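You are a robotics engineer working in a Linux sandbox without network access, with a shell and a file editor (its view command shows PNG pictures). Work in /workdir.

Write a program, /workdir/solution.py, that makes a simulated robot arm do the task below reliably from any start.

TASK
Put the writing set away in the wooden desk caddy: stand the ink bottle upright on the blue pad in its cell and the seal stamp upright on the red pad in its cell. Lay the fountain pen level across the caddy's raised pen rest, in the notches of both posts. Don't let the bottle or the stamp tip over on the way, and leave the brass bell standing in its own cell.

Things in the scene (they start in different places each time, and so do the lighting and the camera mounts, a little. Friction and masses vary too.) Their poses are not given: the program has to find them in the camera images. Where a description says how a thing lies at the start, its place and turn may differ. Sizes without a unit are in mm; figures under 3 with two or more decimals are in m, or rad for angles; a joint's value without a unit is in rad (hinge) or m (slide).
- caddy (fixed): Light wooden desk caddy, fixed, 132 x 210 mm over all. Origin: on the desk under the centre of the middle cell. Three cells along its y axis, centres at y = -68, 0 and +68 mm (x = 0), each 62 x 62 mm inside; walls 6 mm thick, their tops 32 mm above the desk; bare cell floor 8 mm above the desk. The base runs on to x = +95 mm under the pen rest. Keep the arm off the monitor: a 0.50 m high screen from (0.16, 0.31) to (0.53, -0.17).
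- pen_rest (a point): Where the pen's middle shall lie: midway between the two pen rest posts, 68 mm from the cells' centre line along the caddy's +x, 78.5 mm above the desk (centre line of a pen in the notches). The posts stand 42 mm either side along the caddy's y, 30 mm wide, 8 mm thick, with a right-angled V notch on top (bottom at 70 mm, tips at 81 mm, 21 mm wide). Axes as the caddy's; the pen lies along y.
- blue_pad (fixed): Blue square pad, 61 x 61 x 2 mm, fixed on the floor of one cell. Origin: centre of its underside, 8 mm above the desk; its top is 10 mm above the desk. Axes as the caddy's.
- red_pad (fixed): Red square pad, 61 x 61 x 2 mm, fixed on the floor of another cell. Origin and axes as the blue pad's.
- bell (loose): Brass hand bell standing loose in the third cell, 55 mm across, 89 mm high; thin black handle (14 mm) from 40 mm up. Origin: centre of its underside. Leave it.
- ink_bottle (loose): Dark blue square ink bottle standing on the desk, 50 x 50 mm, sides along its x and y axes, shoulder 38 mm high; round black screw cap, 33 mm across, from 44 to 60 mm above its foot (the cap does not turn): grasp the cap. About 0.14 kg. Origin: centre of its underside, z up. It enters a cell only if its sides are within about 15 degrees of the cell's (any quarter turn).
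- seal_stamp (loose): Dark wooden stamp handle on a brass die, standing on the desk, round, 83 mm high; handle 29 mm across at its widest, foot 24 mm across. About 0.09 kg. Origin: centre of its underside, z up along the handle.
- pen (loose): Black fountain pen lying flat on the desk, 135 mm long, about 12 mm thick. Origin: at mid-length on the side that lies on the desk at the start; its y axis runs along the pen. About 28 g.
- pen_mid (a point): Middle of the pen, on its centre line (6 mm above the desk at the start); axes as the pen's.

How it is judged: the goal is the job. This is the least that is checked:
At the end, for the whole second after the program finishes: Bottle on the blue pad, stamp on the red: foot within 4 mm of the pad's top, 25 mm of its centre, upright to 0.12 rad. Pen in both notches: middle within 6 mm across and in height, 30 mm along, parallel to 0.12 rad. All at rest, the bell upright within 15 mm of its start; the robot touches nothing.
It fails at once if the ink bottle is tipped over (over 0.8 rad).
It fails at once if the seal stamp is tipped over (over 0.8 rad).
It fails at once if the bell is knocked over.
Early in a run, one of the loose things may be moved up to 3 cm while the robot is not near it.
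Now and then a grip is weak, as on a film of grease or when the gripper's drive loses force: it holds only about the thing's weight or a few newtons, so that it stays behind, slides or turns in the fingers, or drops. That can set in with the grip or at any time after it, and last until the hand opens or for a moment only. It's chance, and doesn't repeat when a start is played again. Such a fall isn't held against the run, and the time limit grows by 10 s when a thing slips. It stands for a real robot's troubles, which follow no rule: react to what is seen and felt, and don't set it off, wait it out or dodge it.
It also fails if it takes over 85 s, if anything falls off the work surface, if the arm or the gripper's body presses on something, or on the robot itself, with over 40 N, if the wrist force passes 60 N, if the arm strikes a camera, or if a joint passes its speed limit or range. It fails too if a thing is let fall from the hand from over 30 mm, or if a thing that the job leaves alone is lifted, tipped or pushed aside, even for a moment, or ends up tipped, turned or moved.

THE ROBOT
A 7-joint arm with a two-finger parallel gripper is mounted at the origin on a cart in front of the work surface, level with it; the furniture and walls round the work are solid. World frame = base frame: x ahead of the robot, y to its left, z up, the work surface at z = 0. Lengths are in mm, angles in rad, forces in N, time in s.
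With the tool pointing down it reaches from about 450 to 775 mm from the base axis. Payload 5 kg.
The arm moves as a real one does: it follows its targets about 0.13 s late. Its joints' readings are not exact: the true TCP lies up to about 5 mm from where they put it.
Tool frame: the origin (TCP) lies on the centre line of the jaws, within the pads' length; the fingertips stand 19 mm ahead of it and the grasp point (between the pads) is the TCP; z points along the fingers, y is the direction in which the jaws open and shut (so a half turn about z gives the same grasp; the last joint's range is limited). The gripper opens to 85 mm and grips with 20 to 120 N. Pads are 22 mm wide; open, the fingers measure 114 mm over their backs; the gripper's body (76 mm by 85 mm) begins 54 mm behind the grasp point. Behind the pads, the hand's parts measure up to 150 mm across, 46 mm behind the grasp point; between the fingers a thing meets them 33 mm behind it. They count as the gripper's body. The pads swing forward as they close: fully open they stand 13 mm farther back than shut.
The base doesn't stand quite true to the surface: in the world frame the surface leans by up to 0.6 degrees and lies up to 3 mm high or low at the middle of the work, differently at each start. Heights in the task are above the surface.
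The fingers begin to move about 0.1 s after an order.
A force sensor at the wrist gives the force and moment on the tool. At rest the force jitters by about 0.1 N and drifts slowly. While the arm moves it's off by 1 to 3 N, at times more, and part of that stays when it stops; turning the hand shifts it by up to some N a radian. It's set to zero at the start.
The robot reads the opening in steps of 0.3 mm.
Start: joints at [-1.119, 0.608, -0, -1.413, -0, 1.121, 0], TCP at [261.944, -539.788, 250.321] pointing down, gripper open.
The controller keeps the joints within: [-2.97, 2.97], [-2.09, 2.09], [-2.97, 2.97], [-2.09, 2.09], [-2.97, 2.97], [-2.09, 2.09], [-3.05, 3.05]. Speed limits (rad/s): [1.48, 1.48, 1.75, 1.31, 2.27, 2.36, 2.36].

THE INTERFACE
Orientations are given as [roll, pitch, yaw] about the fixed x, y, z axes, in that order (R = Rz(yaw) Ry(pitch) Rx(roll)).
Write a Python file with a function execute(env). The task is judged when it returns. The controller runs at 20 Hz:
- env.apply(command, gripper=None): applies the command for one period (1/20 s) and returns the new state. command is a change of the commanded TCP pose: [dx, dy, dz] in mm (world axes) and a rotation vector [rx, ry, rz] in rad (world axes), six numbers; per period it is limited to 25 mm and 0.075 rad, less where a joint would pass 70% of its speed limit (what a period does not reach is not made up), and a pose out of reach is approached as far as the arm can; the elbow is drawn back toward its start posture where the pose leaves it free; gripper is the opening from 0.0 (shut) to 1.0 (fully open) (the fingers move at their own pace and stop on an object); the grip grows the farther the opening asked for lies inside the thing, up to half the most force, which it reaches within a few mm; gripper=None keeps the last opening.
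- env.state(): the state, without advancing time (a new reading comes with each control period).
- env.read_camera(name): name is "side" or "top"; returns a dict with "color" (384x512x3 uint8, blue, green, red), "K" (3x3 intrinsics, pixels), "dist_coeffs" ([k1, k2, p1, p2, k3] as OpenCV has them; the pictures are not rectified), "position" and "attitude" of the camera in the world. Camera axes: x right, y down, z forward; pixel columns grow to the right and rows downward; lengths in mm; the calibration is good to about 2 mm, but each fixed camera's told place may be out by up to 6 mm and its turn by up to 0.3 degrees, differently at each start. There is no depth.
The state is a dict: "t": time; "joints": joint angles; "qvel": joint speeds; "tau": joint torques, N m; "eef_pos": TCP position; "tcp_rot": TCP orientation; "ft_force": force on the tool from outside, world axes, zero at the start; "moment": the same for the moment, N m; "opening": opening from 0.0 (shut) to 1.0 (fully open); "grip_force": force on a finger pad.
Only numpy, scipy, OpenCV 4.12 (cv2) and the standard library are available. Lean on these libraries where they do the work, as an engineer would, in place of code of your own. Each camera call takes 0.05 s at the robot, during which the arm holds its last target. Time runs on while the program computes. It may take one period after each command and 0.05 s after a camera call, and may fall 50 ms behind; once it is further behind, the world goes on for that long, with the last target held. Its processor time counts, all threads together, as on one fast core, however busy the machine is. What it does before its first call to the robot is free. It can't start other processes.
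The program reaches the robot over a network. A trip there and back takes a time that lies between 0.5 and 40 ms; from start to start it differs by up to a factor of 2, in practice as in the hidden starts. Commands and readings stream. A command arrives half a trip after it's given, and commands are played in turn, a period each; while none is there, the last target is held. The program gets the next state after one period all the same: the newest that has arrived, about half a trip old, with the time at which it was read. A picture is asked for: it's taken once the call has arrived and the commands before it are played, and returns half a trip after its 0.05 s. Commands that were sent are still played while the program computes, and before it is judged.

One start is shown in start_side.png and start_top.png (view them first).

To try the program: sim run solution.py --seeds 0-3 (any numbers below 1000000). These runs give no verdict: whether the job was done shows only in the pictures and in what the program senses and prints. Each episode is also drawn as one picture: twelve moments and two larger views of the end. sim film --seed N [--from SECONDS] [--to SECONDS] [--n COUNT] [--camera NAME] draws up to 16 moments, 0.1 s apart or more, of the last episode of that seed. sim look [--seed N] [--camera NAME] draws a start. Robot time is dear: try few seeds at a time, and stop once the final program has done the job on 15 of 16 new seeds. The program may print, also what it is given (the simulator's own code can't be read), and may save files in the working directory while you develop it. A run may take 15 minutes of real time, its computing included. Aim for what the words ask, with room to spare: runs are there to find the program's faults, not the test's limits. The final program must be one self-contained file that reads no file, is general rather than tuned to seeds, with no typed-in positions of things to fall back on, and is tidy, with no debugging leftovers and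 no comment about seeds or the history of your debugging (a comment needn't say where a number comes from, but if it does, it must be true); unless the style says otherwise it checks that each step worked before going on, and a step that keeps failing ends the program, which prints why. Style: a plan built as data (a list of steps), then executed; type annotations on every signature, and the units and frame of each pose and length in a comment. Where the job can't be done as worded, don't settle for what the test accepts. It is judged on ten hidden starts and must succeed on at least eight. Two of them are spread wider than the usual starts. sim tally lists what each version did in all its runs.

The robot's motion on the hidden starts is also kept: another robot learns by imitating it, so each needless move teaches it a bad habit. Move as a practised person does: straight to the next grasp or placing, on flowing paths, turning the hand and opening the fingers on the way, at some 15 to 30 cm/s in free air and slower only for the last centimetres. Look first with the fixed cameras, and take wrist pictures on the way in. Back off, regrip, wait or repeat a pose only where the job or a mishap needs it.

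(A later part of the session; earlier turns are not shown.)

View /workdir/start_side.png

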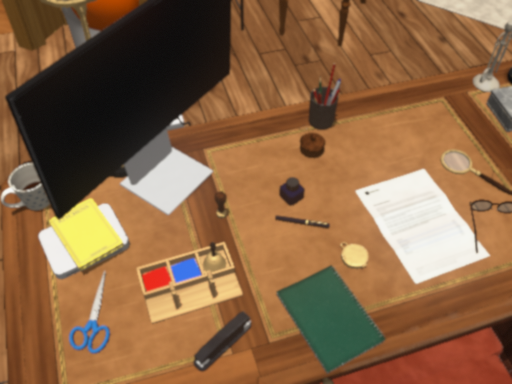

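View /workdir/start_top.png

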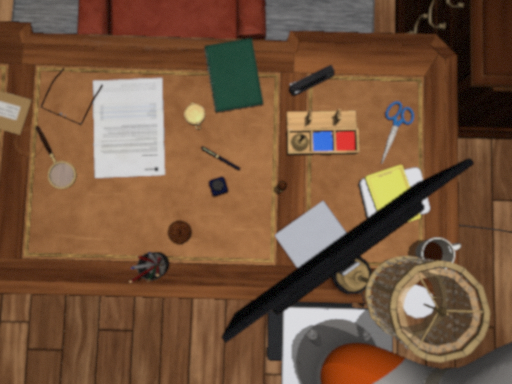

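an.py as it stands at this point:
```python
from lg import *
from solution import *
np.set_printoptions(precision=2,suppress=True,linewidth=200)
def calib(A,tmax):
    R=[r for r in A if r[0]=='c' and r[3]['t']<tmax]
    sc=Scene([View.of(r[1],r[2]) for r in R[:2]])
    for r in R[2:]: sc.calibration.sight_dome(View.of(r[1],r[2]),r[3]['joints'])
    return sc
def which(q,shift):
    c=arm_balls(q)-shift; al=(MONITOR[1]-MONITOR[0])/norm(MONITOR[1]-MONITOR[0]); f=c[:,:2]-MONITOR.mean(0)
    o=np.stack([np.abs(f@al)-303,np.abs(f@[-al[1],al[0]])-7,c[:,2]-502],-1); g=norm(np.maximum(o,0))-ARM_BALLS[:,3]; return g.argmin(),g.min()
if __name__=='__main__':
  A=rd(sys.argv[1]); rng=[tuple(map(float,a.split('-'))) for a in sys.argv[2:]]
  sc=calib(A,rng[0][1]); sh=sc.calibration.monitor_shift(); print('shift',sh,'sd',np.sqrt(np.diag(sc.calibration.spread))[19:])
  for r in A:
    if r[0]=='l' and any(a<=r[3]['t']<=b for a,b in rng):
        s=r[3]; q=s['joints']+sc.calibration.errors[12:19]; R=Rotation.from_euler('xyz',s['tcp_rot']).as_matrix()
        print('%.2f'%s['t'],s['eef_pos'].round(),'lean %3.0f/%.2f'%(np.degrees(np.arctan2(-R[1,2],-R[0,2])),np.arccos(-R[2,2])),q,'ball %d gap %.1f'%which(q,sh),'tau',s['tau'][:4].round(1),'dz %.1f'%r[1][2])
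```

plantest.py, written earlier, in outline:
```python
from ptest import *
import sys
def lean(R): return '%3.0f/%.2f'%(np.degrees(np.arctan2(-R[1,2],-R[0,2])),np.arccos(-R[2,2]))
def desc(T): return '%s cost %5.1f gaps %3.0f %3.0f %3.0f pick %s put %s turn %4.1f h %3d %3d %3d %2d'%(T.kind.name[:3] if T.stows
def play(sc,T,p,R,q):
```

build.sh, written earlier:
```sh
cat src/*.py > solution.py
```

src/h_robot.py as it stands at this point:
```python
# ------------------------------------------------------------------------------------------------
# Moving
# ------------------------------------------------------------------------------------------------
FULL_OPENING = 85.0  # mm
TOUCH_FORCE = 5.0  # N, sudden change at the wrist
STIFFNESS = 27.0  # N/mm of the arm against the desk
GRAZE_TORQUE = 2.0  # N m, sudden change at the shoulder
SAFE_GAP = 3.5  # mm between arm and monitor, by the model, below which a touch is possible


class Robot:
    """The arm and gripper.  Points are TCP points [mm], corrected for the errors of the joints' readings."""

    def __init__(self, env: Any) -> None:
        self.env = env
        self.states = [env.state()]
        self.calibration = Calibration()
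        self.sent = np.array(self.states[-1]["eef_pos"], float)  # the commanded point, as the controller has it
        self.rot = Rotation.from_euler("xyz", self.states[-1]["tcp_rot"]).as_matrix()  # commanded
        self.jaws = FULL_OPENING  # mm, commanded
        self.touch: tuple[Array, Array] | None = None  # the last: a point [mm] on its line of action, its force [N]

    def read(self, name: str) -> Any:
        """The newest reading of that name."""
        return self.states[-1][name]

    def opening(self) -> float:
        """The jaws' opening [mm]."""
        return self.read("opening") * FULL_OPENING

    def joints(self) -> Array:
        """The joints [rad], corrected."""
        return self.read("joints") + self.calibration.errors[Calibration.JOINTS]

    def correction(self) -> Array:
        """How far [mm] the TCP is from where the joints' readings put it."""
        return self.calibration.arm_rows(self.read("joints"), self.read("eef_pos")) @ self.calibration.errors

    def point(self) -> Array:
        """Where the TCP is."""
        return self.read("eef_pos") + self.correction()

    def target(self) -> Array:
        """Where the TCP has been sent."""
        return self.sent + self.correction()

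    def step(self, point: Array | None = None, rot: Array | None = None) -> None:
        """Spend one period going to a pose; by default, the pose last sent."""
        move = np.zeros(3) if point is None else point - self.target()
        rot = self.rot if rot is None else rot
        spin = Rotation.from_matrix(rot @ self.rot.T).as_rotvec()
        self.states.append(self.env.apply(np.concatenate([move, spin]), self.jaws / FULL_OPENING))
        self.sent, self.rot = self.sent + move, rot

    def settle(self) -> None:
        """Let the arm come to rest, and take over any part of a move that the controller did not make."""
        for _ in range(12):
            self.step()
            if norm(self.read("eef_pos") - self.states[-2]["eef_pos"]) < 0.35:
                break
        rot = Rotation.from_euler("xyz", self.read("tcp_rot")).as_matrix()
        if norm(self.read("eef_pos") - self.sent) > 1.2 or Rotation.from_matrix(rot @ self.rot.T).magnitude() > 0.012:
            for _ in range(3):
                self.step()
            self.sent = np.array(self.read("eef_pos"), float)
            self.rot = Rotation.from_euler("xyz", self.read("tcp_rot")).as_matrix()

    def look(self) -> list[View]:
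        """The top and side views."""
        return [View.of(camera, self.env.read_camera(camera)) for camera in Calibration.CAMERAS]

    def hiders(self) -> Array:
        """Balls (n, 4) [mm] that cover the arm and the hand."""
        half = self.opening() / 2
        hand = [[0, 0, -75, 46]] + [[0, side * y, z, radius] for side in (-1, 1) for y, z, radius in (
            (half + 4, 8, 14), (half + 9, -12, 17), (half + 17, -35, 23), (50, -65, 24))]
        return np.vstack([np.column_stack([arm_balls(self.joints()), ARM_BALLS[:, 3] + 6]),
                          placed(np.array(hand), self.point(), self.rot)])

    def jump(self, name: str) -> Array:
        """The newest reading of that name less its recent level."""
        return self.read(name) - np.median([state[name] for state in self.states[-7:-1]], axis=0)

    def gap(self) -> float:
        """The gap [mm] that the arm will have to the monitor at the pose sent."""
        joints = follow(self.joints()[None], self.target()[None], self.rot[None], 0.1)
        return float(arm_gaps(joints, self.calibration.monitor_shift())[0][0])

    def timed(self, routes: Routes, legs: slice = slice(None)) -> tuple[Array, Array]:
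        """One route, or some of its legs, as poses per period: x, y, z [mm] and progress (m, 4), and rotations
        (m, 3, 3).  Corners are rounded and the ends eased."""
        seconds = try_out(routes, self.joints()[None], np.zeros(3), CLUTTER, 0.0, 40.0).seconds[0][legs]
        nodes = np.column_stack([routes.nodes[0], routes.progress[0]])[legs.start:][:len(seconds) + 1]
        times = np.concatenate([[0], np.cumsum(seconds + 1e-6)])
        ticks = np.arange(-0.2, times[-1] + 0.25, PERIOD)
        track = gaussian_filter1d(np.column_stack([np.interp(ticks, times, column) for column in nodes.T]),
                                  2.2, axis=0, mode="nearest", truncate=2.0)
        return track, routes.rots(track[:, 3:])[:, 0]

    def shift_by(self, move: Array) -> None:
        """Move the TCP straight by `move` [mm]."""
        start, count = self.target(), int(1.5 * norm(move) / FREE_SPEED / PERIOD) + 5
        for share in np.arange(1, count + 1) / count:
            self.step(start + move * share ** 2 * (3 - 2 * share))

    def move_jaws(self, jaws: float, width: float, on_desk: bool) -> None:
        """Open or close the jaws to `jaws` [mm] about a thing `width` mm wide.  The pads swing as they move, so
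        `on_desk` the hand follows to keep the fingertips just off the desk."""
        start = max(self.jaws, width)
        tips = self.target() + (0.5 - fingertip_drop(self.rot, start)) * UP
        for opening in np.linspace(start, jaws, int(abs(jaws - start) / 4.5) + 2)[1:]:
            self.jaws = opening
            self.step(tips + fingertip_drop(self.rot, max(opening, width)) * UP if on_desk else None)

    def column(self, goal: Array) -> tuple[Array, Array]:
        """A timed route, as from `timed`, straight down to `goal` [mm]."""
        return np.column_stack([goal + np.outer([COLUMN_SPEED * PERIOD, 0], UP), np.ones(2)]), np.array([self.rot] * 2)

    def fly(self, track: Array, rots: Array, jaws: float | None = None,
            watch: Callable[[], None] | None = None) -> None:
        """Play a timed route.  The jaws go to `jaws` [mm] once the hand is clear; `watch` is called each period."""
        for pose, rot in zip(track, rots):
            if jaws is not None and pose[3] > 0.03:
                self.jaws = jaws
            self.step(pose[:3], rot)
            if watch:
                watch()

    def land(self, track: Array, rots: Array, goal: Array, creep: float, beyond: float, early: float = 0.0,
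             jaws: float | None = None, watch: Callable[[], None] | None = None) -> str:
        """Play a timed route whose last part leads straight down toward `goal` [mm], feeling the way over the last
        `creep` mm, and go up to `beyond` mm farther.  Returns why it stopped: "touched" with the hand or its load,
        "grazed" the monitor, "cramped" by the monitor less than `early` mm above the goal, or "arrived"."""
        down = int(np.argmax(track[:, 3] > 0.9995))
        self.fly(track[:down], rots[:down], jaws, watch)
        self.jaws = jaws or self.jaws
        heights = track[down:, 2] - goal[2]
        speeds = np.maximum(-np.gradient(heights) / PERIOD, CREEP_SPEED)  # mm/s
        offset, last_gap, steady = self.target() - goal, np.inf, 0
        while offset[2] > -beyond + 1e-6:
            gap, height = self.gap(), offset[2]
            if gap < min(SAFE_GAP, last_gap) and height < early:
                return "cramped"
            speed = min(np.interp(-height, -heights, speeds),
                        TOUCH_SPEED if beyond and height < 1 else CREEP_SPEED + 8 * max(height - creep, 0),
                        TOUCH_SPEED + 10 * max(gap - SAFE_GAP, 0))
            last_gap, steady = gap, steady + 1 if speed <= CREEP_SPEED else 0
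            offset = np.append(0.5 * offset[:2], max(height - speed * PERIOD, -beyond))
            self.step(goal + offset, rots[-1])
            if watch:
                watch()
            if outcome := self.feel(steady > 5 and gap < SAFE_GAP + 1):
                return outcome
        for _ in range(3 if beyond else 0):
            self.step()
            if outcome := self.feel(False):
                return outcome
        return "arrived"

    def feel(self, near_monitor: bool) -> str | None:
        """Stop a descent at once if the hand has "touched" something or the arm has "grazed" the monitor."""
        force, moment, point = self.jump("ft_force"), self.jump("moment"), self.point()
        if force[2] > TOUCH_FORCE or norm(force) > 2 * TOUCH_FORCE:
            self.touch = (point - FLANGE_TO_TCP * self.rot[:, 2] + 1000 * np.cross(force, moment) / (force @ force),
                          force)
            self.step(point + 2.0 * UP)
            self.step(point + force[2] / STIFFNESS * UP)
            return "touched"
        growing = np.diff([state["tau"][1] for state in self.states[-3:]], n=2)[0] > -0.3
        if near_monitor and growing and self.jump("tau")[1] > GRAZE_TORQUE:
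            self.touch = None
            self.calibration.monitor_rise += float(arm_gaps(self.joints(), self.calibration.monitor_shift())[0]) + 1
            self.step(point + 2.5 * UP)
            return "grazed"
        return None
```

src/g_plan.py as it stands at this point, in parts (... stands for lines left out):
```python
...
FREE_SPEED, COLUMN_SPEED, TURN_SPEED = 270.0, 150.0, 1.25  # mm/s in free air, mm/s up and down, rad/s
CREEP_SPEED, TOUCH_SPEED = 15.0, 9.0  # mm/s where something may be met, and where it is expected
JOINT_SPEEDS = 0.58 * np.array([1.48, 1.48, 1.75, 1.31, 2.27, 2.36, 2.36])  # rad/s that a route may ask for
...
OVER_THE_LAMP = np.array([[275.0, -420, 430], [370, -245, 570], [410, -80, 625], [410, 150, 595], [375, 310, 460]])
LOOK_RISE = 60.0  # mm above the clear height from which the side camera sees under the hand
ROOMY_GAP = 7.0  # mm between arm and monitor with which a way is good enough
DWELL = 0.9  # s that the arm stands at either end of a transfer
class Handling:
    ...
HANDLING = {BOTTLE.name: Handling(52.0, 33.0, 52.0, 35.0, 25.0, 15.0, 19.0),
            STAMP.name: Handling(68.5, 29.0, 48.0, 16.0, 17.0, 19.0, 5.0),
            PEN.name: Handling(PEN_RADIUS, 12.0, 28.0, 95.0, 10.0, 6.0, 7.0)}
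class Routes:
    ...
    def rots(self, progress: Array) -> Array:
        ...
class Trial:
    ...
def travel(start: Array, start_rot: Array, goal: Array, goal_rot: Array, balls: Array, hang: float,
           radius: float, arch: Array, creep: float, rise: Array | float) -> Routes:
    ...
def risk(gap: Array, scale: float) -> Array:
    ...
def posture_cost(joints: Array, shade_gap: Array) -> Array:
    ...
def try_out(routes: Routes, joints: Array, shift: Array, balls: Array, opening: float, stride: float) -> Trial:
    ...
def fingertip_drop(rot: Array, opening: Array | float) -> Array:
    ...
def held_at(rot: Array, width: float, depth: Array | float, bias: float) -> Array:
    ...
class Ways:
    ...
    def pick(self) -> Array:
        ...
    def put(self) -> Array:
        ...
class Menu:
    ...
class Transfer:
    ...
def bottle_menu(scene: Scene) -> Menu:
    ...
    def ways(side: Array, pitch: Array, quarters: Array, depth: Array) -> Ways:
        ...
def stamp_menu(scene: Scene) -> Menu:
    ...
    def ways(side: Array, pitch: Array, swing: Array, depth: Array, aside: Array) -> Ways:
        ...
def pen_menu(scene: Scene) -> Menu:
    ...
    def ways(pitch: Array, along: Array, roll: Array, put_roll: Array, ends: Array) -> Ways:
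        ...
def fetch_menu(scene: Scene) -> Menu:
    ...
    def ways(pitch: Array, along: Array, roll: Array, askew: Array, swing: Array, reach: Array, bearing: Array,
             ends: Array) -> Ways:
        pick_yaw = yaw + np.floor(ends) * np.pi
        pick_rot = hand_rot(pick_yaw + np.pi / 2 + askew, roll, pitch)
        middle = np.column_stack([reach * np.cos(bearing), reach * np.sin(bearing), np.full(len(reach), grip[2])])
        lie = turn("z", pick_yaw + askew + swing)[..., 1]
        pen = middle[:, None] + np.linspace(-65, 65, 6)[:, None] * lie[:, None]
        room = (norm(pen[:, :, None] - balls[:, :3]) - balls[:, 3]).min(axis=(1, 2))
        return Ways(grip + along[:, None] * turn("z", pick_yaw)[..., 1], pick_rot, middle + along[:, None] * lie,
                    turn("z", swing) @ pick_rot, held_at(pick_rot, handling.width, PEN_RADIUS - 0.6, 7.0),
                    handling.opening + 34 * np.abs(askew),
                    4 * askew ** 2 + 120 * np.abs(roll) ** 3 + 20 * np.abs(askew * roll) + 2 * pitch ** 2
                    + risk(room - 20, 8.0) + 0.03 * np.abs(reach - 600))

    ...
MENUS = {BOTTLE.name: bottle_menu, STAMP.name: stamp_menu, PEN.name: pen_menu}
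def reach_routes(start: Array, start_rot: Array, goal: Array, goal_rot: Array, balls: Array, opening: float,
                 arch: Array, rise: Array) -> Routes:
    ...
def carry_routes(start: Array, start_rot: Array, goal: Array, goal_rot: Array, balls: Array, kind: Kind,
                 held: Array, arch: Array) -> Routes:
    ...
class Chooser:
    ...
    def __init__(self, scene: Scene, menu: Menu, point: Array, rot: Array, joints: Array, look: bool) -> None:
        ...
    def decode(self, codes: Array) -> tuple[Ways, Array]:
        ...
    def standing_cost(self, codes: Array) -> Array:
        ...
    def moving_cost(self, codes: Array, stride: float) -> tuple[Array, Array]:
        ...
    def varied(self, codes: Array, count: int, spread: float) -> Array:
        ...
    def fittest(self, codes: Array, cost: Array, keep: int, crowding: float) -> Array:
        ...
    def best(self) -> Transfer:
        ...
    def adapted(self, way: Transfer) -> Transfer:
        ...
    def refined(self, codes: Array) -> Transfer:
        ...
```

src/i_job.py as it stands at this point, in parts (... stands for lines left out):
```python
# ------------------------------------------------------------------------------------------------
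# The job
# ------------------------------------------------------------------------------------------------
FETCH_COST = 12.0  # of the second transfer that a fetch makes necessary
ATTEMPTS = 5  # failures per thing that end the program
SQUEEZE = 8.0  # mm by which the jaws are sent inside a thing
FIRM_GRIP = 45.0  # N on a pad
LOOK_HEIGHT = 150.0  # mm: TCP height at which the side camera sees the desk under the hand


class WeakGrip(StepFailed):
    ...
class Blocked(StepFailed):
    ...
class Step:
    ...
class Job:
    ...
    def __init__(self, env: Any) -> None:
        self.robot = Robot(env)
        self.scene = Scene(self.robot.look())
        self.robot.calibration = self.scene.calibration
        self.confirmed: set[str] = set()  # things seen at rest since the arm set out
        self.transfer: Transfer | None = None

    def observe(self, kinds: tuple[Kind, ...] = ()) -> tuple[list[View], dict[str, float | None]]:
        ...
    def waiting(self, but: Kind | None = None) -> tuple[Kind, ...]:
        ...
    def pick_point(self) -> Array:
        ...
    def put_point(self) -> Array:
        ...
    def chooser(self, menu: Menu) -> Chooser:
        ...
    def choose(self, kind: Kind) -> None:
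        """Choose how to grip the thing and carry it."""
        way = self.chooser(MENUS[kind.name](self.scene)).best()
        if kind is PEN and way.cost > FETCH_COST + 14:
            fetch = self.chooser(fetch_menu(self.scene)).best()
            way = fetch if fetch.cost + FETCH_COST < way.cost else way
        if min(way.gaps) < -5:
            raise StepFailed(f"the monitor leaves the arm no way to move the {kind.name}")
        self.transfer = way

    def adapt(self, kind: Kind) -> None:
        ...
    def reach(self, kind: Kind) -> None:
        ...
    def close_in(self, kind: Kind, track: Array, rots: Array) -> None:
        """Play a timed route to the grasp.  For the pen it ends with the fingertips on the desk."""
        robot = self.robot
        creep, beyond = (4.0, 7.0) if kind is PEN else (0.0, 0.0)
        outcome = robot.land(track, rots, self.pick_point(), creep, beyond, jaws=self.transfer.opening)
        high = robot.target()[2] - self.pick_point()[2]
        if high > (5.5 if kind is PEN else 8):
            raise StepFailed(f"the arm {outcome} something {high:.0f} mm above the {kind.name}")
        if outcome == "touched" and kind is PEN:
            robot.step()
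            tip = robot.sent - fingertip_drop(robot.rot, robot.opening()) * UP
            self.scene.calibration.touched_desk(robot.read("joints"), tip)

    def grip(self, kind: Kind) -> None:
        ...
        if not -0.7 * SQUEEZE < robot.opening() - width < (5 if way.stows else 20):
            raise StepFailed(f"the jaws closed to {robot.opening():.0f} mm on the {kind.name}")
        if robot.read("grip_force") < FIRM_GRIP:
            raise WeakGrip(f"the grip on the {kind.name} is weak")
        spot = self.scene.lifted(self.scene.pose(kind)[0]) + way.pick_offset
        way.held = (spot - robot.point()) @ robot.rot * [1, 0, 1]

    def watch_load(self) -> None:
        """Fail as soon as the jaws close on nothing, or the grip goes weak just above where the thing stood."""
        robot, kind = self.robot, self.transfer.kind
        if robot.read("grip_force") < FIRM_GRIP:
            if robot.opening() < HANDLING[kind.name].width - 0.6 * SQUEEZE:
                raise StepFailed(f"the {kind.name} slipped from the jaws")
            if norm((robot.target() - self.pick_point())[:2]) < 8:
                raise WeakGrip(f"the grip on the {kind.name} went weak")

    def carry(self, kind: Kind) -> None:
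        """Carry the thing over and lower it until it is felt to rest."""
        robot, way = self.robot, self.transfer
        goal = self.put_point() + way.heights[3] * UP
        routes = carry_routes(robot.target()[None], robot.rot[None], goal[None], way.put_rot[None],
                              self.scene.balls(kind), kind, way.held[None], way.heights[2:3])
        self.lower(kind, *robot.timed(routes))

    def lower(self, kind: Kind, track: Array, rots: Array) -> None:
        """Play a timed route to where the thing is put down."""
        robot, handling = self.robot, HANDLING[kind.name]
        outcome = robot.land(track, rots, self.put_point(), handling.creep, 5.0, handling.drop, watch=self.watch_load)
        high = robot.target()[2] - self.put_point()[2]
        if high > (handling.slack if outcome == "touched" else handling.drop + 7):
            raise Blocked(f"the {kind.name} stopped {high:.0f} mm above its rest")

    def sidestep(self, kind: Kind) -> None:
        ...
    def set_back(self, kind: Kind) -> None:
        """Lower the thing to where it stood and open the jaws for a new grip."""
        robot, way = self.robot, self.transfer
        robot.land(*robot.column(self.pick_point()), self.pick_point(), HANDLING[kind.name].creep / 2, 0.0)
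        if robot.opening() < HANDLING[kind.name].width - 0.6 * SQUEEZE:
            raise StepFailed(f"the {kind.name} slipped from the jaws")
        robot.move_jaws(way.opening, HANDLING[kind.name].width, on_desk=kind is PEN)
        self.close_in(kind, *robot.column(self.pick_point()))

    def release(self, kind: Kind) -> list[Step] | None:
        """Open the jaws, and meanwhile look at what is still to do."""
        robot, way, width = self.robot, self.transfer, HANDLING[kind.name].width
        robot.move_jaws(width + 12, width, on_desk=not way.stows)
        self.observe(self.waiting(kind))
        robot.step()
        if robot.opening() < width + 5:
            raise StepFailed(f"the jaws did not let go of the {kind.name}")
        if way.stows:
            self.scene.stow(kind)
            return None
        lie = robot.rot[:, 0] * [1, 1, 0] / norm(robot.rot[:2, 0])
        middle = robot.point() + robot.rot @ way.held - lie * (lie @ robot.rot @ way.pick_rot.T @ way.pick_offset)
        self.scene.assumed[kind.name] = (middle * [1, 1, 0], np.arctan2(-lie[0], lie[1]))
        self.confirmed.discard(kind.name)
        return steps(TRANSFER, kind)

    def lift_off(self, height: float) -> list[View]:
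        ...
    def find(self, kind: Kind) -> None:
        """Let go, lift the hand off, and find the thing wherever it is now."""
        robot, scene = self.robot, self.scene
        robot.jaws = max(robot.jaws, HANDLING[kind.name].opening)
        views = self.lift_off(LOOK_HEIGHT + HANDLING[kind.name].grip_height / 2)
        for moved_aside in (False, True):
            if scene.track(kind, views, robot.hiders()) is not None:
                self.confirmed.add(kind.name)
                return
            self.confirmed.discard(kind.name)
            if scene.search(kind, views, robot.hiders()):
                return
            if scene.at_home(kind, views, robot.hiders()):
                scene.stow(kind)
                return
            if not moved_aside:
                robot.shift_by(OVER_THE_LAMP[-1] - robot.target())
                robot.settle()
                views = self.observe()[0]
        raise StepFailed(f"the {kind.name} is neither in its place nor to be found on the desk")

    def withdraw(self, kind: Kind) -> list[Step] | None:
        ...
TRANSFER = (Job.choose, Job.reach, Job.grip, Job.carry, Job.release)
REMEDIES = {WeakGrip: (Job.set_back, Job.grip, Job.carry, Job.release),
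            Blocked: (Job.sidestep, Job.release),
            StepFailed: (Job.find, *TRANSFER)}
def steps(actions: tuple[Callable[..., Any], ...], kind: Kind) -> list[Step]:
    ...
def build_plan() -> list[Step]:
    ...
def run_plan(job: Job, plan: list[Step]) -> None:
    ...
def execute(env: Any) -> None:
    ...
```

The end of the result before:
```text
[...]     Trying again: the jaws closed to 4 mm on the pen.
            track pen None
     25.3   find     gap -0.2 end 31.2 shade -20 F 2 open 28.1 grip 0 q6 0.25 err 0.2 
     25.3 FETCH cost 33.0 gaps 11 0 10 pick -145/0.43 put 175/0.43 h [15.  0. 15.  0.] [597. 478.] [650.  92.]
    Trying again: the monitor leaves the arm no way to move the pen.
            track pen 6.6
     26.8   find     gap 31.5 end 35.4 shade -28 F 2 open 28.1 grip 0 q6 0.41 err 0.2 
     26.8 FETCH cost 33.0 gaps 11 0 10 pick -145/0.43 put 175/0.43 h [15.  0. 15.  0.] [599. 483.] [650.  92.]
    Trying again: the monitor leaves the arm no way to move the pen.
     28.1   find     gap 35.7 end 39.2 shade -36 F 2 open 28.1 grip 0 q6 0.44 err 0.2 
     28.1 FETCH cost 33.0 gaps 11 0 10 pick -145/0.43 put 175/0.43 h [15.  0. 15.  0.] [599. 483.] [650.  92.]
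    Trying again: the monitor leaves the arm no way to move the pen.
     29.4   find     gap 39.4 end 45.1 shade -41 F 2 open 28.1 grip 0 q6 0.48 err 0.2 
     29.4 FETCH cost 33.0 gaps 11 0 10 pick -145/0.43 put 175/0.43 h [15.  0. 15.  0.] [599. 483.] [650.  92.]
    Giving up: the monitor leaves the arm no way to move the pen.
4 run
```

```bash
cd /workdir && OMP_NUM_THREADS=1 python3 an.py r68960 22.4-23.4 | cut -c1-170; cat > x15.py <<'EOF'
from an import *
side,pit=[a.ravel() for a in np.meshgrid(np.radians(np.arange(90,250,4)),np.arange(0.1,1.25,.04))]
Rs=hand_rot(side,0,pit); sh=np.zeros(3)
CUP=np.array([[283,552,50,50],[283,552,130,55],[362,472,18,42.]])
for r in (690,715,740):
  for b in (.2,.3,.4,.5,.6,.7,.8):
    G=[];C=[]
    for z in np.arange(240,0,-13.):
        P=np.array([r*np.cos(b),r*np.sin(b),z])-Rs[:,:,2]*18
        J=settled_joints(P,Rs) if z==240 else follow(follow(J,P,Rs,1.),P,Rs,0.)
        G.append(arm_gaps(J,sh)[0]); c=(norm(arm_balls(J)[:,:,None]-CUP[:,:3])-CUP[:,3]-ARM_BALLS[:,3,None]).min(axis=(1,2)); C.append(c)
    G=np.array(G);C=np.array(C).min(0); g=np.minimum(G.min(0),C); g[(J[:,3]>-.5)]=-99; ge=np.where(J[:,3]>-.5,-99,np.minimum(G[-1],C))
    o=[]
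    for m,gg in ((pit<.62,g),(pit>.62,g),(pit>.62,ge)):
        i=np.argmax(np.where(m,gg,-99)); o.append('%5.1f (end %3.0f cup %3.0f) %3.0f/%.2f q6 %5.2f'%(G[:,i].min(),G[-1,i],C[i],np.degrees(side[i]),pit[i],J[i,5]))
    print(r,b,' | '.join(o))
EOF
OMP_NUM_THREADS=1 python3 x15.py
```

```text
shift [-0.25 -2.3  -2.71] sd [0.99 0.   0.  ]
22.44 [590. 343. 105.] lean -160/0.39 [ 0.48  0.8   0.12 -1.58 -0.4   0.41  1.25] ball 12 gap 28.6 tau [ -1.1 -59.5   1.3  20.2] dz -9.8
22.49 [590. 352.  95.] lean -157/0.39 [ 0.48  0.83  0.13 -1.57 -0.41  0.39  1.23] ball 12 gap 27.1 tau [ -1.  -61.7   1.3  19.9] dz -9.6
22.54 [590. 361.  85.] lean -155/0.40 [ 0.47  0.85  0.14 -1.56 -0.41  0.37  1.2 ] ball 11 gap 26.3 tau [ -0.6 -64.    0.9  19.3] dz -9.3
22.59 [591. 369.  76.] lean -152/0.41 [ 0.47  0.87  0.15 -1.55 -0.41  0.35  1.18] ball 11 gap 23.6 tau [  0.1 -66.7   0.2  18.5] dz -8.7
22.64 [591. 377.  67.] lean -150/0.41 [ 0.47  0.89  0.15 -1.54 -0.41  0.33  1.16] ball 11 gap 21.9 tau [  0.8 -69.8  -0.4  17.6] dz -7.8
22.69 [591. 383.  58.] lean -148/0.42 [ 0.47  0.92  0.16 -1.53 -0.41  0.31  1.14] ball 11 gap 21.1 tau [  0.4 -72.7  -0.8  16.9] dz -6.6
22.74 [591. 387.  50.] lean -147/0.42 [ 0.47  0.93  0.16 -1.52 -0.41  0.3   1.13] ball 3 gap 16.8 tau [  1.2 -74.9  -0.3  16.6] dz -5.2
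22.79 [591. 390.  43.] lean -146/0.42 [ 0.48  0.95  0.16 -1.51 -0.41  0.29  1.12] ball 3 gap 12.2 tau [ -0.2 -78.9   1.4  16.4] dz -1.8
22.84 [591. 392.  37.] lean -146/0.42 [ 0.48  0.96  0.16 -1.51 -0.4   0.28  1.11] ball 3 gap 8.8 tau [ -1.  -78.8   1.6  17.2] dz -1.2
22.89 [591. 393.  34.] lean -146/0.42 [ 0.48  0.97  0.16 -1.51 -0.4   0.27  1.1 ] ball 3 gap 6.6 tau [ -0.6 -76.    2.2  17.4] dz -0.8
22.94 [591. 394.  31.] lean -145/0.42 [ 0.48  0.97  0.15 -1.5  -0.39  0.27  1.1 ] ball 3 gap 5.2 tau [ -0.7 -72.5   2.5  17.4] dz -0.6
22.99 [591. 394.  30.] lean -145/0.42 [ 0.48  0.97  0.15 -1.5  -0.39  0.26  1.09] ball 3 gap 4.3 tau [ -0.7 -70.4   2.6  17.4] dz -0.5
23.04 [591. 394.  29.] lean -145/0.42 [ 0.49  0.98  0.15 -1.5  -0.38  0.26  1.09] ball 3 gap 3.7 tau [ -0.6 -69.    2.5  17.4] dz -0.5
23.09 [591. 394.  28.] lean -145/0.42 [ 0.49  0.98  0.14 -1.5  -0.38  0.26  1.08] ball 3 gap 3.3 tau [ -0.5 -68.2   2.4  17.4] dz -0.5
23.14 [591. 394.  28.] lean -145/0.42 [ 0.49  0.98  0.14 -1.5  -0.37  0.26  1.08] ball 3 gap 2.9 tau [ -0.5 -67.8   2.4  17.4] dz -0.5
23.19 [591. 394.  27.] lean -145/0.42 [ 0.49  0.98  0.14 -1.5  -0.36  0.26  1.07] ball 3 gap 2.6 tau [ -0.5 -67.6   2.3  17.4] dz -0.5
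23.24 [591. 394.  27.] lean -145/0.42 [ 0.49  0.98  0.14 -1.5  -0.36  0.26  1.07] ball 3 gap 2.3 tau [ -1.5 -72.1   2.9  16.8] dz 3.7
23.29 [591. 394.  27.] lean -145/0.42 [ 0.49  0.98  0.14 -1.5  -0.35  0.26  1.06] ball 3 gap 2.6 tau [ -1.1 -72.3   2.7  17.8] dz 0.7
23.34 [591. 394.  29.] lean -145/0.42 [ 0.5   0.97  0.13 -1.5  -0.35  0.26  1.06] ball 3 gap 3.2 tau [ -0.1 -65.7   1.9  17.5] dz 0.1
23.39 [591. 394.  30.] lean -145/0.43 [ 0.5   0.97  0.13 -1.5  -0.34  0.26  1.05] ball 3 gap 3.8 tau [  0.  -64.7   1.8  17.3] dz 0.0
690 0.2  -6.7 (end  -7 cup 352) 174/0.34 q6  0.36 | -15.4 (end -14 cup 312) 182/0.62 q6 -0.13 | -17.5 (end  17 cup  89) 146/1.22 q6  0.29
690 0.3  -0.7 (end  -1 cup 305) 190/0.34 q6  0.33 |  -8.4 (end  -8 cup 277) 190/0.62 q6 -0.15 | -12.7 (end  28 cup  30) 146/1.22 q6  0.46
690 0.4   4.1 (end   4 cup 249) 202/0.38 q6  0.26 |  -2.8 (end  -3 cup 232) 198/0.62 q6 -0.15 | -12.1 (end  32 cup  31) 154/1.10 q6  0.33
690 0.5   7.0 (end   7 cup 191) 210/0.42 q6  0.19 |   1.0 (end   2 cup 179) 206/0.62 q6 -0.16 | -11.7 (end  34 cup  34) 162/0.98 q6  0.24
690 0.6  10.3 (end  10 cup 137) 222/0.46 q6  0.13 |   4.7 (end   5 cup 121) 210/0.62 q6 -0.16 | -13.9 (end  29 cup  30) 174/0.86 q6  0.10
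690 0.7  13.1 (end  13 cup  77) 222/0.50 q6  0.05 |   4.4 (end   8 cup  71) 222/0.62 q6 -0.16 | -20.7 (end  24 cup  27) 190/0.86 q6 -0.13
690 0.8  17.0 (end  17 cup  31) 222/0.46 q6  0.12 |   5.4 (end   9 cup  27) 234/0.62 q6 -0.14 |   3.6 (end  10 cup  24) 230/0.62 q6 -0.16
715 0.2  -9.7 (end -10 cup 355) 182/0.42 q6  0.25 | -17.4 (end -17 cup 316) 182/0.62 q6 -0.08 | -22.7 (end  16 cup  96) 150/1.22 q6  0.21
715 0.3  -4.7 (end  -5 cup 309) 194/0.46 q6  0.17 | -11.8 (end -12 cup 289) 194/0.62 q6 -0.11 | -12.9 (end  27 cup  42) 150/1.22 q6  0.37
715 0.4  -0.8 (end  -1 cup 258) 206/0.46 q6  0.17 |  -4.1 (end  -4 cup 244) 202/0.62 q6 -0.11 | -12.1 (end  32 cup  38) 158/1.10 q6  0.25
715 0.5   1.0 (end   1 cup 201) 214/0.50 q6  0.11 |   1.1 (end  31 cup   3) 154/1.06 q6  0.52 |  -9.2 (end  36 cup  40) 166/1.02 q6  0.18
715 0.6   2.8 (end   3 cup 142) 222/0.58 q6 -0.02 |   1.1 (end   1 cup 137) 218/0.62 q6 -0.11 | -11.9 (end  31 cup  31) 178/0.90 q6  0.03
715 0.7   3.4 (end   3 cup  87) 226/0.58 q6 -0.03 |   2.7 (end   3 cup  85) 226/0.62 q6 -0.10 | -19.9 (end  22 cup  30) 194/0.90 q6 -0.21
715 0.8   9.4 (end   9 cup  37) 202/0.50 q6  0.21 |   7.1 (end   7 cup  34) 226/0.62 q6 -0.11 |  -6.4 (end  12 cup  11) 198/0.74 q6 -0.04
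740 0.2 -14.9 (end -15 cup 354) 186/0.50 q6  0.16 | -17.7 (end -18 cup 332) 186/0.62 q6 -0.05 | -29.7 (end   9 cup 102) 154/1.22 q6  0.12
740 0.3 -11.0 (end -11 cup 319) 198/0.50 q6  0.15 | -10.8 (end  24 cup  56) 154/1.22 q6  0.29 | -10.8 (end  24 cup  56) 154/1.22 q6  0.29
740 0.4  -8.3 (end  -8 cup 262) 206/0.58 q6  0.01 |  -4.9 (end  28 cup  10) 154/1.18 q6  0.44 | -11.7 (end  32 cup  36) 162/1.14 q6  0.19
740 0.5  -7.4 (end  -7 cup 214) 218/0.54 q6  0.10 |   2.6 (end  37 cup   7) 158/1.10 q6  0.46 |  -3.5 (end  38 cup  37) 166/1.02 q6  0.21
740 0.6  -7.5 (end  -7 cup 157) 226/0.58 q6  0.05 |   2.0 (end  31 cup   6) 170/0.90 q6  0.27 | -10.2 (end  33 cup  35) 182/0.94 q6 -0.04
740 0.7  -7.1 (end  -7 cup 100) 226/0.58 q6  0.02 |   1.2 (end  16 cup   3) 182/0.78 q6  0.17 | -11.5 (end  27 cup  19) 194/0.90 q6 -0.16
740 0.8   1.0 (end   1 cup  46) 206/0.58 q6  0.11 |  13.4 (end  28 cup   5) 146/1.10 q6  1.29 |  -6.2 (end  15 cup  17) 142/0.98 q6  1.32
```

```bash
cd /workdir && cat > x16.py <<'EOF'
from plantest import *
for k in (14,7,3):
  d=starts()[k]
  sc=Scene([View.of(c,d[c]) for c in ('top','side')]); sc.stow(BOTTLE); sc.stow(STAMP)
  for pos in ((495,369),(560,290)):
    p=np.array([*pos,25.]); R=hand_rot(np.radians(-161),0,.4)@turn('z',np.pi); q=settled_joints(p[None],R[None])[0]
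    o=[]
    for ax in range(0,180,15):
        sc.assumed['pen']=(np.array([*pos,0.]),np.radians(ax-90))
        T=Chooser(sc,pen_menu(sc),p,R,q,True).best(); o.append('%d:%.0f(%.0f)'%(ax,T.cost,min(T.gaps)))
    print(k,pos,'q7 %.1f'%q[6],' '.join(o))
EOF
OMP_NUM_THREADS=1 python3 x16.py
```

```text
14 (495, 369) q7 0.5 0:12(4) 15:12(4) 30:11(5) 45:14(3) 60:14(4) 75:16(3) 90:16(3) 105:17(4) 120:14(4) 135:12(4) 150:12(4) 165:11(4)
14 (560, 290) q7 0.3 0:12(4) 15:13(4) 30:14(3) 45:14(4) 60:15(4) 75:17(4) 90:18(4) 105:20(5) 120:16(4) 135:13(5) 150:14(4) 165:13(5)
7 (495, 369) q7 0.5 0:10(9) 15:11(7) 30:11(9) 45:13(7) 60:12(7) 75:13(6) 90:13(6) 105:12(7) 120:11(7) 135:11(6) 150:12(6) 165:11(6)
7 (560, 290) q7 0.3 0:13(8) 15:14(6) 30:15(8) 45:15(7) 60:15(7) 75:14(7) 90:14(6) 105:14(7) 120:12(6) 135:12(7) 150:12(7) 165:13(7)
3 (495, 369) q7 0.5 0:16(5) 15:17(5) 30:19(3) 45:21(4) 60:24(3) 75:26(2) 90:33(1) 105:21(5) 120:16(6) 135:15(5) 150:15(5) 165:15(5)
3 (560, 290) q7 0.3 0:17(4) 15:18(5) 30:18(5) 45:20(4) 60:23(5) 75:29(4) 90:36(2) 105:29(4) 120:17(6) 135:15(6) 150:16(5) 165:16(5)
```

```bash
cd /workdir && python3 - <<'EOF'
def sub(f,a,b):
    s=open(f).read(); assert s.count(a)==1,(f,a,s.count(a)); open(f,'w').write(s.replace(a,b))
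g='src/g_plan.py'; j='src/i_job.py'; h='src/h_robot.py'; f='src/f_scene.py'
sub(h,'''        growing = np.diff([state["tau"][1] for state in self.states[-3:]], n=2)[0] > -0.3
        if near_monitor and growing and self.jump("tau")[1] > GRAZE_TORQUE:
''','''        before, last = np.diff([state["tau"][1] for state in self.states[-3:]])
        if near_monitor and before + last > GRAZE_TORQUE and last > before - 0.15:  # after braking it dies down
''')
sub(h,"GRAZE_TORQUE = 2.0  # N m, sudden change at the shoulder","GRAZE_TORQUE = 1.5  # N m, rise at the shoulder within two periods")
sub(h,"beyond and height < 1 else","beyond and height < 2.5 else")
sub(g,"+ risk(room - 20, 8.0) + 0.03 * np.abs(reach - 600))","+ risk(room - 20, 8.0) + 0.03 * np.abs(reach - 600) + 3 * lie[:, 1] ** 2)")
sub(j,"FETCH_COST = 12.0  # of the second transfer that a fetch makes necessary\n","")
sub(j,"        self.transfer: Transfer | None = None\n","        self.transfer: Transfer | None = None\n        self.fetch_cost = 18.0  # of the second transfer that a fetch makes necessary\n")
sub(j,"way.cost > FETCH_COST + 14","way.cost > self.fetch_cost + 8"); sub(j,"fetch.cost + FETCH_COST","fetch.cost + self.fetch_cost")
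sub(j,"        self.confirmed.discard(kind.name)\n        return steps(TRANSFER, kind)","        self.confirmed.discard(kind.name)\n        self.fetch_cost *= 3\n        return steps(TRANSFER, kind)")
sub(j,"if high > (5.5 if kind is PEN else 8):","if high > (8 if kind is not PEN else 6 if outcome == \"touched\" else 3):")
sub(j,'''    def watch_load(self) -> None:
        """Fail as soon as the jaws close on nothing, or the grip goes weak just above where the thing stood."""
        robot, kind = self.robot, self.transfer.kind
        if robot.read("grip_force") < FIRM_GRIP:
            if robot.opening() < HANDLING[kind.name].width - 0.6 * SQUEEZE:
                raise StepFailed(f"the {kind.name} slipped from the jaws")
            if norm((robot.target() - self.pick_point())[:2]) < 8:
                raise WeakGrip(f"the grip on the {kind.name} went weak")
''','''    def watch_load(self) -> None:
        """Fail as soon as the jaws close on nothing."""
        robot, kind = self.robot, self.transfer.kind
        if robot.read("grip_force") < FIRM_GRIP and robot.opening() < HANDLING[kind.name].width - 0.5 * SQUEEZE:
            raise StepFailed(f"the {kind.name} slipped from the jaws")

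    def watch_grip(self) -> None:
        """As `watch_load`; fail too if the grip goes weak while the thing is still above where it stood."""
        self.watch_load()
        if self.robot.read("grip_force") < FIRM_GRIP and norm((self.robot.target() - self.pick_point())[:2]) < 8:
            raise WeakGrip(f"the grip on the {self.transfer.kind.name} went weak")
''')
sub(j,"handling.drop, watch=self.watch_load)","handling.drop, watch=self.watch_grip)")
sub(j,'''        robot.land(*robot.column(self.pick_point()), self.pick_point(), HANDLING[kind.name].creep / 2, 0.0)
        if robot.opening() < HANDLING[kind.name].width - 0.6 * SQUEEZE:
            raise StepFailed(f"the {kind.name} slipped from the jaws")
''','''        goal = self.pick_point()
        robot.land(*robot.column(goal), goal, HANDLING[kind.name].creep / 2, 0.0, watch=self.watch_load)
''')
sub('dev_tail.txt',"            else:\n                q =","            elif name in ('reach','carry','set_back','sidestep','find','withdraw') or max(norm(s['ft_force']) for s in S) > 20:\n                q =")
sub('dev_tail.txt',"'%5.1f   %-8s gap %.1f end %.1f shade %.0f F %.0f open %.1f grip %.0f q6 %.2f err %.1f' % (r.read('t'), name, so.min(), so[-1], sh.min(), max(norm(s['ft_force']) for s in S), r.opening(), r.read('grip_force'), q[:, 5].min(), norm(r.sent - r.read('eef_pos'))), T.held if name == 'grip' else '')",
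 "'%5.1f   %-8s gap %.1f/%.1f F %.0f open %.1f grip %.0f q6 %.2f' % (r.read('t'), name, so.min(), so[-1], max(norm(s['ft_force']) for s in S), r.opening(), min(s['grip_force'] for s in S), q[:, 5].min()), *_notes); _notes.clear()")
sub('dev_tail.txt',"_new = {}","_new = {}; _notes = []")
sub('dev_tail.txt',"print('        land', o, '%.1f' % (self.target()[2] - a[1][2]), self.touch[1] if o == 'touched' else '')","_notes.append('%s %.1f %s' % (o, self.target()[2] - a[1][2], self.touch[1] if o == 'touched' else ''))")
sub('dev_tail.txt',"print('        desk touch surprise %.1f' %","_notes.append('desk %.1f' %")
EOF
sh build.sh && sim run dev.py --seeds 15,5,6,10,11,12,13,16 2>&1 | grep -v -e drawn -e printed
```

```text
seed 15: ran (44.56 s, 3.03 s of it while the program computed)
  peaks (forces smoothed over 0.04 s; joint_speed as a share of its limit): {'wrist_N': 17.94, 'joint_speed': 0.52}
    log r68960
      0.0 ink bottle cost 10.8 gaps 23 23 12 pick 129/0.26 put  78/0.26 h [21. 87. 18.  0.] [414. 370.] [582.  94.]
            track ink bottle 25.5
      6.4 ink bottle cost 7.1 gaps 14 14 11 pick 125/0.25 put  73/0.25 h [15.  0. 18.  0.] [402. 347.] [582.  95.]
      7.7   reach    gap 15.2/15.2 F 3 open 52.0 grip 0 q6 0.76
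     12.6   carry    gap 10.3/10.5 F 21 open 30.2 grip 58 q6 0.75 touched -0.1 [ 0.3 -0.6 14. ]
            track seal stamp None
     12.9 seal stamp cost 9.5 gaps 20 17 12 pick 119/0.44 put  96/0.44 h [15. 48. 15.  0.] [501. 200.] [580.  26.]
     15.1   reach    gap 11.0/16.6 F 3 open 47.9 grip 0 q6 0.74
     19.1   carry    gap 11.5/11.6 F 18 open 26.3 grip 59 q6 0.73 touched -0.1 [-0.2 -0.4 11.3]
     19.4 FETCH cost 36.4 gaps 13 0 10 pick -144/0.42 put -178/0.42 h [29.  1. 15.  0.] [575. 427.] [650.  92.]
     23.0   reach    gap -0.4/-0.4 F 8 open 58.5 grip 0 q6 0.27 grazed 5.1 
    Trying again: the arm grazed something 5 mm above the pen.
     24.2   find     gap -0.3/30.7 F 8 open 58.5 grip 0 q6 0.27
     24.2 FETCH cost 37.7 gaps 8 -0 8 pick -150/0.45 put 173/0.45 h [27.  0. 25.  0.] [575. 427.] [650.  92.]
     28.4   reach    gap -0.3/-0.3 F 9 open 57.6 grip 0 q6 0.27 grazed 5.0 
    Trying again: the arm grazed something 5 mm above the pen.
     29.6   find     gap -0.3/23.7 F 9 open 57.6 grip 0 q6 0.27
     29.6 FETCH cost 69.2 gaps 8 -4 7 pick -146/0.43 put 178/0.43 h [131.   0.  31.   0.] [575. 427.] [650.  92.]
     32.3   reach    gap -3.5/-3.1 F 14 open 58.5 grip 0 q6 0.24 touched 2.3 [-1.6 -1.   7.1] desk 0.8
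     35.3   carry    gap -4.9/4.5 F 23 open 8.9 grip 59 q6 0.20 touched -1.2 [-3.9 -1.  14.2]
     35.6 pen cost 8.9 gaps 5 9 15 pick 176/0.24 put 151/0.37 h [15. 60. 15.  0.] [519. 341.] [650.  92.]
            track pen 7.3
     36.9 pen cost 4.2 gaps 18 15 16 pick -180/0.24 put 149/0.36 h [15.  0. 15.  0.] [512. 341.] [650.  92.]
     38.5   reach    gap 6.3/16.2 F 16 open 28.1 grip 0 q6 0.20 touched 0.3 [-1.4 -0.3  6.3] desk 0.1
     42.0   carry    gap 15.9/15.9 F 9 open 9.5 grip 59 q6 0.42 touched 0.3 [ 3.4 -0.4  6. ]
            home pen True [None, '[ 2.6 -5.1] v0.99 s0.66 y0.01']
     43.1   withdraw gap 15.3/19.0 F 1 open 23.9 grip 0 q6 0.51
seed 5: ran (29.82 s, 1.07 s of it while the program computed)
  peaks (forces smoothed over 0.04 s; joint_speed as a share of its limit): {'wrist_N': 17.1, 'joint_speed': 0.4}
    log r113744
      0.0 ink bottle cost 14.2 gaps 26 13 9 pick 144/0.42 put 128/0.42 h [17. 61. 15.  0.] [535. 369.] [637.  36.]
            track seal stamp 22.7
      7.8   reach    gap 15.2/15.2 F 3 open 52.0 grip 0 q6 0.81
     12.9   carry    gap 8.0/8.1 F 22 open 30.2 grip 59 q6 0.57 touched -0.9 [-3.2  1.1 15.5]
     13.2 seal stamp cost 14.4 gaps 19 21 7 pick 129/0.43 put 113/0.43 h [18. 10. 17.  0.] [464. 313.] [643. -30.]
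     15.9   reach    gap 8.0/21.5 F 3 open 47.9 grip 0 q6 0.57
     20.4   carry    gap 5.3/5.4 F 20 open 26.0 grip 59 q6 0.68 touched 0.1 [-1.1  0.5 13.5]
     20.7 pen cost 10.9 gaps 11 17 9 pick 126/0.24 put 154/0.41 h [16. 23. 23.  0.] [511. 221.] [706.  43.]
     23.4   reach    gap 4.5/16.7 F 21 open 28.1 grip 0 q6 0.60 touched 1.0 [-2.7  0.3 12. ] desk 1.3
     27.3   carry    gap 8.7/8.7 F 18 open 9.5 grip 59 q6 0.46 touched 0.3 [ 0.4 -0.4  8. ]
            home pen True [None, '[ 1. -1.] v1.00 s0.79 y0.01']
     28.4   withdraw gap 8.5/16.6 F 2 open 23.9 grip 0 q6 0.47
seed 6: ran (31.29 s, 1.06 s of it while the program computed)
  peaks (forces smoothed over 0.04 s; joint_speed as a share of its limit): {'wrist_N': 12.12, 'joint_speed': 0.36}
    log r128657
      0.0 ink bottle cost 15.7 gaps 19 27 7 pick -130/0.36 put 121/0.36 h [15. 60. 67.  0.] [464. 508.] [634.  28.]
            track ink bottle 20.1
      6.8 ink bottle cost 10.1 gaps 18 25 7 pick -129/0.36 put 121/0.36 h [15.  1. 75.  0.] [447. 498.] [634.  28.]
      7.9   reach    gap 25.2/25.2 F 3 open 52.0 grip 0 q6 0.35
      8.8   carry    gap 24.4/24.4 F 8 open 31.6 grip 16 q6 0.34
    Trying again: the grip on the ink bottle went weak.
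     10.0   set_back gap 24.2/24.2 F 3 open 47.9 grip 0 q6 0.34
     15.5   carry    gap 3.4/3.5 F 7 open 30.4 grip 59 q6 0.34 cramped 3.3 
     15.8 seal stamp cost 7.1 gaps 15 29 15 pick 139/0.31 put 126/0.31 h [16.  0. 49.  0.] [463. 388.] [626.  95.]
     18.5   reach    gap 4.6/29.6 F 3 open 47.9 grip 0 q6 0.64
     22.4   carry    gap 13.8/13.9 F 14 open 26.3 grip 59 q6 0.69 touched -0.7 [-0.6  0.3  7. ]
     22.8 pen cost 24.9 gaps 8 2 8 pick -166/0.36 put 151/0.35 h [23.  0. 23.  0.] [658. 232.] [702.  35.]
     25.2   reach    gap 2.8/3.0 F 15 open 28.1 grip 0 q6 0.31 touched 2.7 [-2.1 -0.4  7.6] desk 1.5
     28.8   carry    gap 3.0/8.1 F 9 open 8.9 grip 59 q6 0.31 touched -0.0 [3.2 0.3 5.6]
            home pen True [None, '[ 0.7 -0.3] v0.90 s0.83 y0.00']
     29.9   withdraw gap 8.0/18.6 F 2 open 23.9 grip 0 q6 0.58
seed 10: ran (30.4 s, 1.29 s of it while the program computed)
  peaks (forces smoothed over 0.04 s; joint_speed as a share of its limit): {'wrist_N': 17.89, 'joint_speed': 0.41}
    log r146829
      0.0 ink bottle cost 12.2 gaps 13 13 12 pick 111/0.21 put  83/0.21 h [16. 71. 18.  0.] [381. 355.] [601. 101.]
            track pen 17.1
      7.6   reach    gap 13.5/13.5 F 3 open 52.0 grip 0 q6 0.81
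      8.2   carry    gap 13.1/13.1 F 13 open 31.9 grip 8 q6 0.79
    Trying again: the grip on the ink bottle went weak.
      8.6   set_back gap 12.6/12.6 F 1 open 47.9 grip 0 q6 0.79
     12.9   carry    gap 10.6/10.8 F 16 open 30.2 grip 58 q6 0.79 touched 0.5 [0.4 1.4 6.6]
     13.2 seal stamp cost 6.4 gaps 25 32 17 pick 137/0.20 put 108/0.20 h [33.  2. 23.  0.] [454. 380.] [599. 169.]
     15.6   reach    gap 10.5/32.9 F 3 open 47.9 grip 0 q6 0.79
     19.1   carry    gap 17.7/17.9 F 18 open 26.3 grip 58 q6 0.78 touched 0.2 [-1.8 -0.3 10. ]
     19.4 pen cost 9.3 gaps 18 14 12 pick 169/0.24 put 160/0.30 h [19.  6. 37.  0.] [553. 323.] [669. 103.]
     22.6   reach    gap 15.1/16.6 F 22 open 28.1 grip 0 q6 0.55 touched 2.5 [-2.7 -0.9 10.6] desk 2.0
     27.5   carry    gap 15.4/16.6 F 8 open 9.5 grip 59 q6 0.54 touched -0.1 [2.7 0.  5.3]
            home pen False [None, '[ 1.1 -2.3] v0.97 s0.51 y0.02']
    The pen was put down in its place, but the cameras do not show it there.
     28.6   withdraw gap 17.1/25.6 F 2 open 23.9 grip 0 q6 0.56
seed 11: ran (29.63 s, 1.17 s of it while the program computed)
  peaks (forces smoothed over 0.04 s; joint_speed as a share of its limit): {'wrist_N': 16.41, 'joint_speed': 0.49}
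    log r93852
      0.0 ink bottle cost 14.7 gaps 16 9 15 pick  11/0.31 put 132/0.31 h [18. 83. 16.  0.] [345. 311.] [600. 191.]
            track ink bottle 22.2
      6.7 ink bottle cost 12.5 gaps 9 7 16 pick  13/0.33 put 134/0.33 h [15.  1. 16.  0.] [348. 293.] [598. 194.]
      8.0   reach    gap 8.3/8.5 F 3 open 52.0 grip 0 q6 0.94
     12.7   carry    gap 8.8/20.9 F 20 open 30.2 grip 58 q6 0.71 touched 1.1 [-2.9 -0.2 13.9]
            track pen None
     13.1 seal stamp cost 8.5 gaps 26 27 16 pick 118/0.40 put 100/0.40 h [15. 22. 15.  0.] [432. 365.] [593.  58.]
     15.2   reach    gap 21.7/27.7 F 4 open 47.9 grip 0 q6 0.71
     19.8   carry    gap 15.2/15.3 F 13 open 26.0 grip 59 q6 0.83 touched -1.7 [-0.2 -0.3  5.1]
     20.1 pen cost 7.1 gaps 16 17 15 pick 131/0.21 put 153/0.34 h [15.  0. 15.  0.] [502. 295.] [663. 124.]
     23.0   reach    gap 15.4/18.4 F 18 open 28.1 grip 0 q6 0.65 touched -0.7 [-1.5 -0.   9.1] desk -0.6
     27.1   carry    gap 16.3/16.7 F 19 open 9.5 grip 59 q6 0.55 touched -1.0 [-1.4 -0.1  9.4]
            home pen True [None, '[-0.1 -5.7] v0.92 s0.81 y-0.01']
     28.2   withdraw gap 17.6/29.6 F 2 open 23.9 grip 0 q6 0.55
seed 12: ran (27.23 s, 0.87 s of it while the program computed)
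  peaks (forces smoothed over 0.04 s; joint_speed as a share of its limit): {'wrist_N': 25.42, 'joint_speed': 0.47}
    log r124724
      0.0 ink bottle cost 13.5 gaps 34 20 19 pick  42/0.31 put  98/0.31 h [16. 60. 16.  0.] [347. 321.] [543. 148.]
            track seal stamp 22.5
      7.5   reach    gap 20.4/20.4 F 3 open 52.0 grip 0 q6 1.00
     12.0   carry    gap 16.8/17.0 F 31 open 30.2 grip 58 q6 0.85 touched 2.0 [-5.7  1.9 21.7]
     12.3 seal stamp cost 4.2 gaps 24 24 32 pick 131/0.12 put 136/0.12 h [15.  0. 15.  0.] [444. 345.] [539. 284.]
     14.5   reach    gap 17.6/24.1 F 3 open 47.9 grip 0 q6 0.74
     15.1   carry    gap 24.1/24.1 F 10 open 27.2 grip 20 q6 0.72
    Trying again: the grip on the seal stamp went weak.
     15.5   set_back gap 24.1/24.1 F 1 open 43.8 grip 0 q6 0.72
     18.6   carry    gap 24.0/32.5 F 24 open 26.0 grip 58 q6 0.72 touched 1.3 [-2.6 -1.8 17.1]
     18.9 pen cost 15.5 gaps 28 3 18 pick -151/0.36 put 148/0.36 h [16.  0. 17.  0.] [577. 400.] [609. 219.]
     21.2   reach    gap 3.7/4.2 F 13 open 28.1 grip 0 q6 0.32 touched 1.5 [-1.4 -0.6  5.7] desk 0.4
     24.7   carry    gap 3.1/19.6 F 18 open 8.9 grip 59 q6 0.32 touched 0.7 [-4.6  0.2  8.6]
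            home pen True ['[0.  1.9] v0.13 s1.00 y-0.01', '[1.8 0.3] v0.97 s0.66 y0.05']
     25.8   withdraw gap 20.7/39.4 F 2 open 23.9 grip 0 q6 0.63
seed 13: ran (28.82 s, 1.09 s of it while the program computed)
  peaks (forces smoothed over 0.04 s; joint_speed as a share of its limit): {'wrist_N': 19.88, 'joint_speed': 0.47}
    log r122336
      0.0 ink bottle cost 12.3 gaps 18 27 11 pick 180/0.45 put 139/0.45 h [44. 82. 22.  0.] [556. 371.] [637.  71.]
            track ink bottle 4.2
            track pen 23.6
      6.6 ink bottle cost 5.8 gaps 19 28 10 pick 177/0.45 put 139/0.45 h [15.  1. 18.  0.] [555. 375.] [638.  72.]
      7.8   reach    gap 29.3/29.3 F 3 open 52.0 grip 0 q6 0.45
     12.6   carry    gap 10.2/10.3 F 18 open 30.2 grip 59 q6 0.43 touched -0.6 [-0.9  1.  10.9]
     12.9 seal stamp cost 5.8 gaps 16 26 17 pick  93/0.26 put 132/0.26 h [21.  0. 16.  0.] [483. 267.] [633. 139.]
     15.0   reach    gap 9.4/29.1 F 3 open 47.9 grip 0 q6 0.46
     18.4   carry    gap 18.8/18.9 F 16 open 26.0 grip 58 q6 0.73 touched 0.2 [-1.3  0.3 10.1]
     18.8 pen cost 16.6 gaps 29 6 6 pick 165/0.24 put 173/0.45 h [30.  0. 60.  0.] [518. 415.] [701. 144.]
     21.8   reach    gap 7.2/7.7 F 25 open 28.1 grip 0 q6 0.64 touched 3.0 [-2.2 -1.8 11.1] desk 2.4
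     26.3   carry    gap 7.1/8.2 F 10 open 9.2 grip 59 q6 0.37 touched -0.3 [ 2.9 -0.1  5.1]
            home pen True ['[ 0.2 -2.4] v0.55 s0.79 y0.00', '[ 1.3 -3.3] v1.00 s0.89 y0.00']
     27.4   withdraw gap 9.4/27.0 F 2 open 23.9 grip 0 q6 0.38
seed 16: ran (29.02 s, 0.94 s of it while the program computed)
  peaks (forces smoothed over 0.04 s; joint_speed as a share of its limit): {'wrist_N': 23.13, 'joint_speed': 0.42}
    log r133511
      0.0 ink bottle cost 14.1 gaps 23 16 10 pick 125/0.43 put 117/0.43 h [18. 60. 32.  0.] [434. 306.] [616.  34.]
            track ink bottle 30.7
      6.5 ink bottle cost 9.3 gaps 16 20 10 pick 128/0.43 put 116/0.43 h [16.  0. 27.  0.] [435. 338.] [616.  36.]
      7.7   reach    gap 21.0/21.6 F 2 open 52.0 grip 0 q6 0.86
     13.2   carry    gap 6.5/6.6 F 28 open 30.4 grip 58 q6 0.66 touched -0.0 [-5.1  1.7 19.9]
     13.6 seal stamp cost 5.5 gaps 19 21 20 pick 110/0.35 put 129/0.35 h [24.  0. 15.  0.] [473. 250.] [601. 172.]
     15.8   reach    gap 6.3/21.3 F 2 open 47.9 grip 0 q6 0.66
     16.5   carry    gap 21.7/21.7 F 9 open 26.9 grip 32 q6 0.80
    Trying again: the grip on the seal stamp went weak.
     16.8   set_back gap 21.6/21.6 F 1 open 43.8 grip 0 q6 0.80
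     20.1   carry    gap 21.5/23.3 F 23 open 26.0 grip 58 q6 0.71 touched 0.4 [-2.  -0.3 16.1]
     20.4 pen cost 5.8 gaps 22 18 15 pick -163/0.25 put 156/0.39 h [17. 14. 22.  0.] [525. 380.] [676. 112.]
     22.9   reach    gap 18.1/18.6 F 25 open 28.1 grip 0 q6 0.43 touched 2.1 [-3.2 -1.9 14.9] desk 2.1
     26.5   carry    gap 15.9/16.3 F 25 open 9.5 grip 59 q6 0.42 touched 0.2 [-6.7  0.4 14.3]
            home pen True [None, '[0.7 0.7] v0.92 s0.67 y-0.00']
     27.6   withdraw gap 17.1/25.9 F 2 open 23.9 grip 0 q6 0.50
8 run
```

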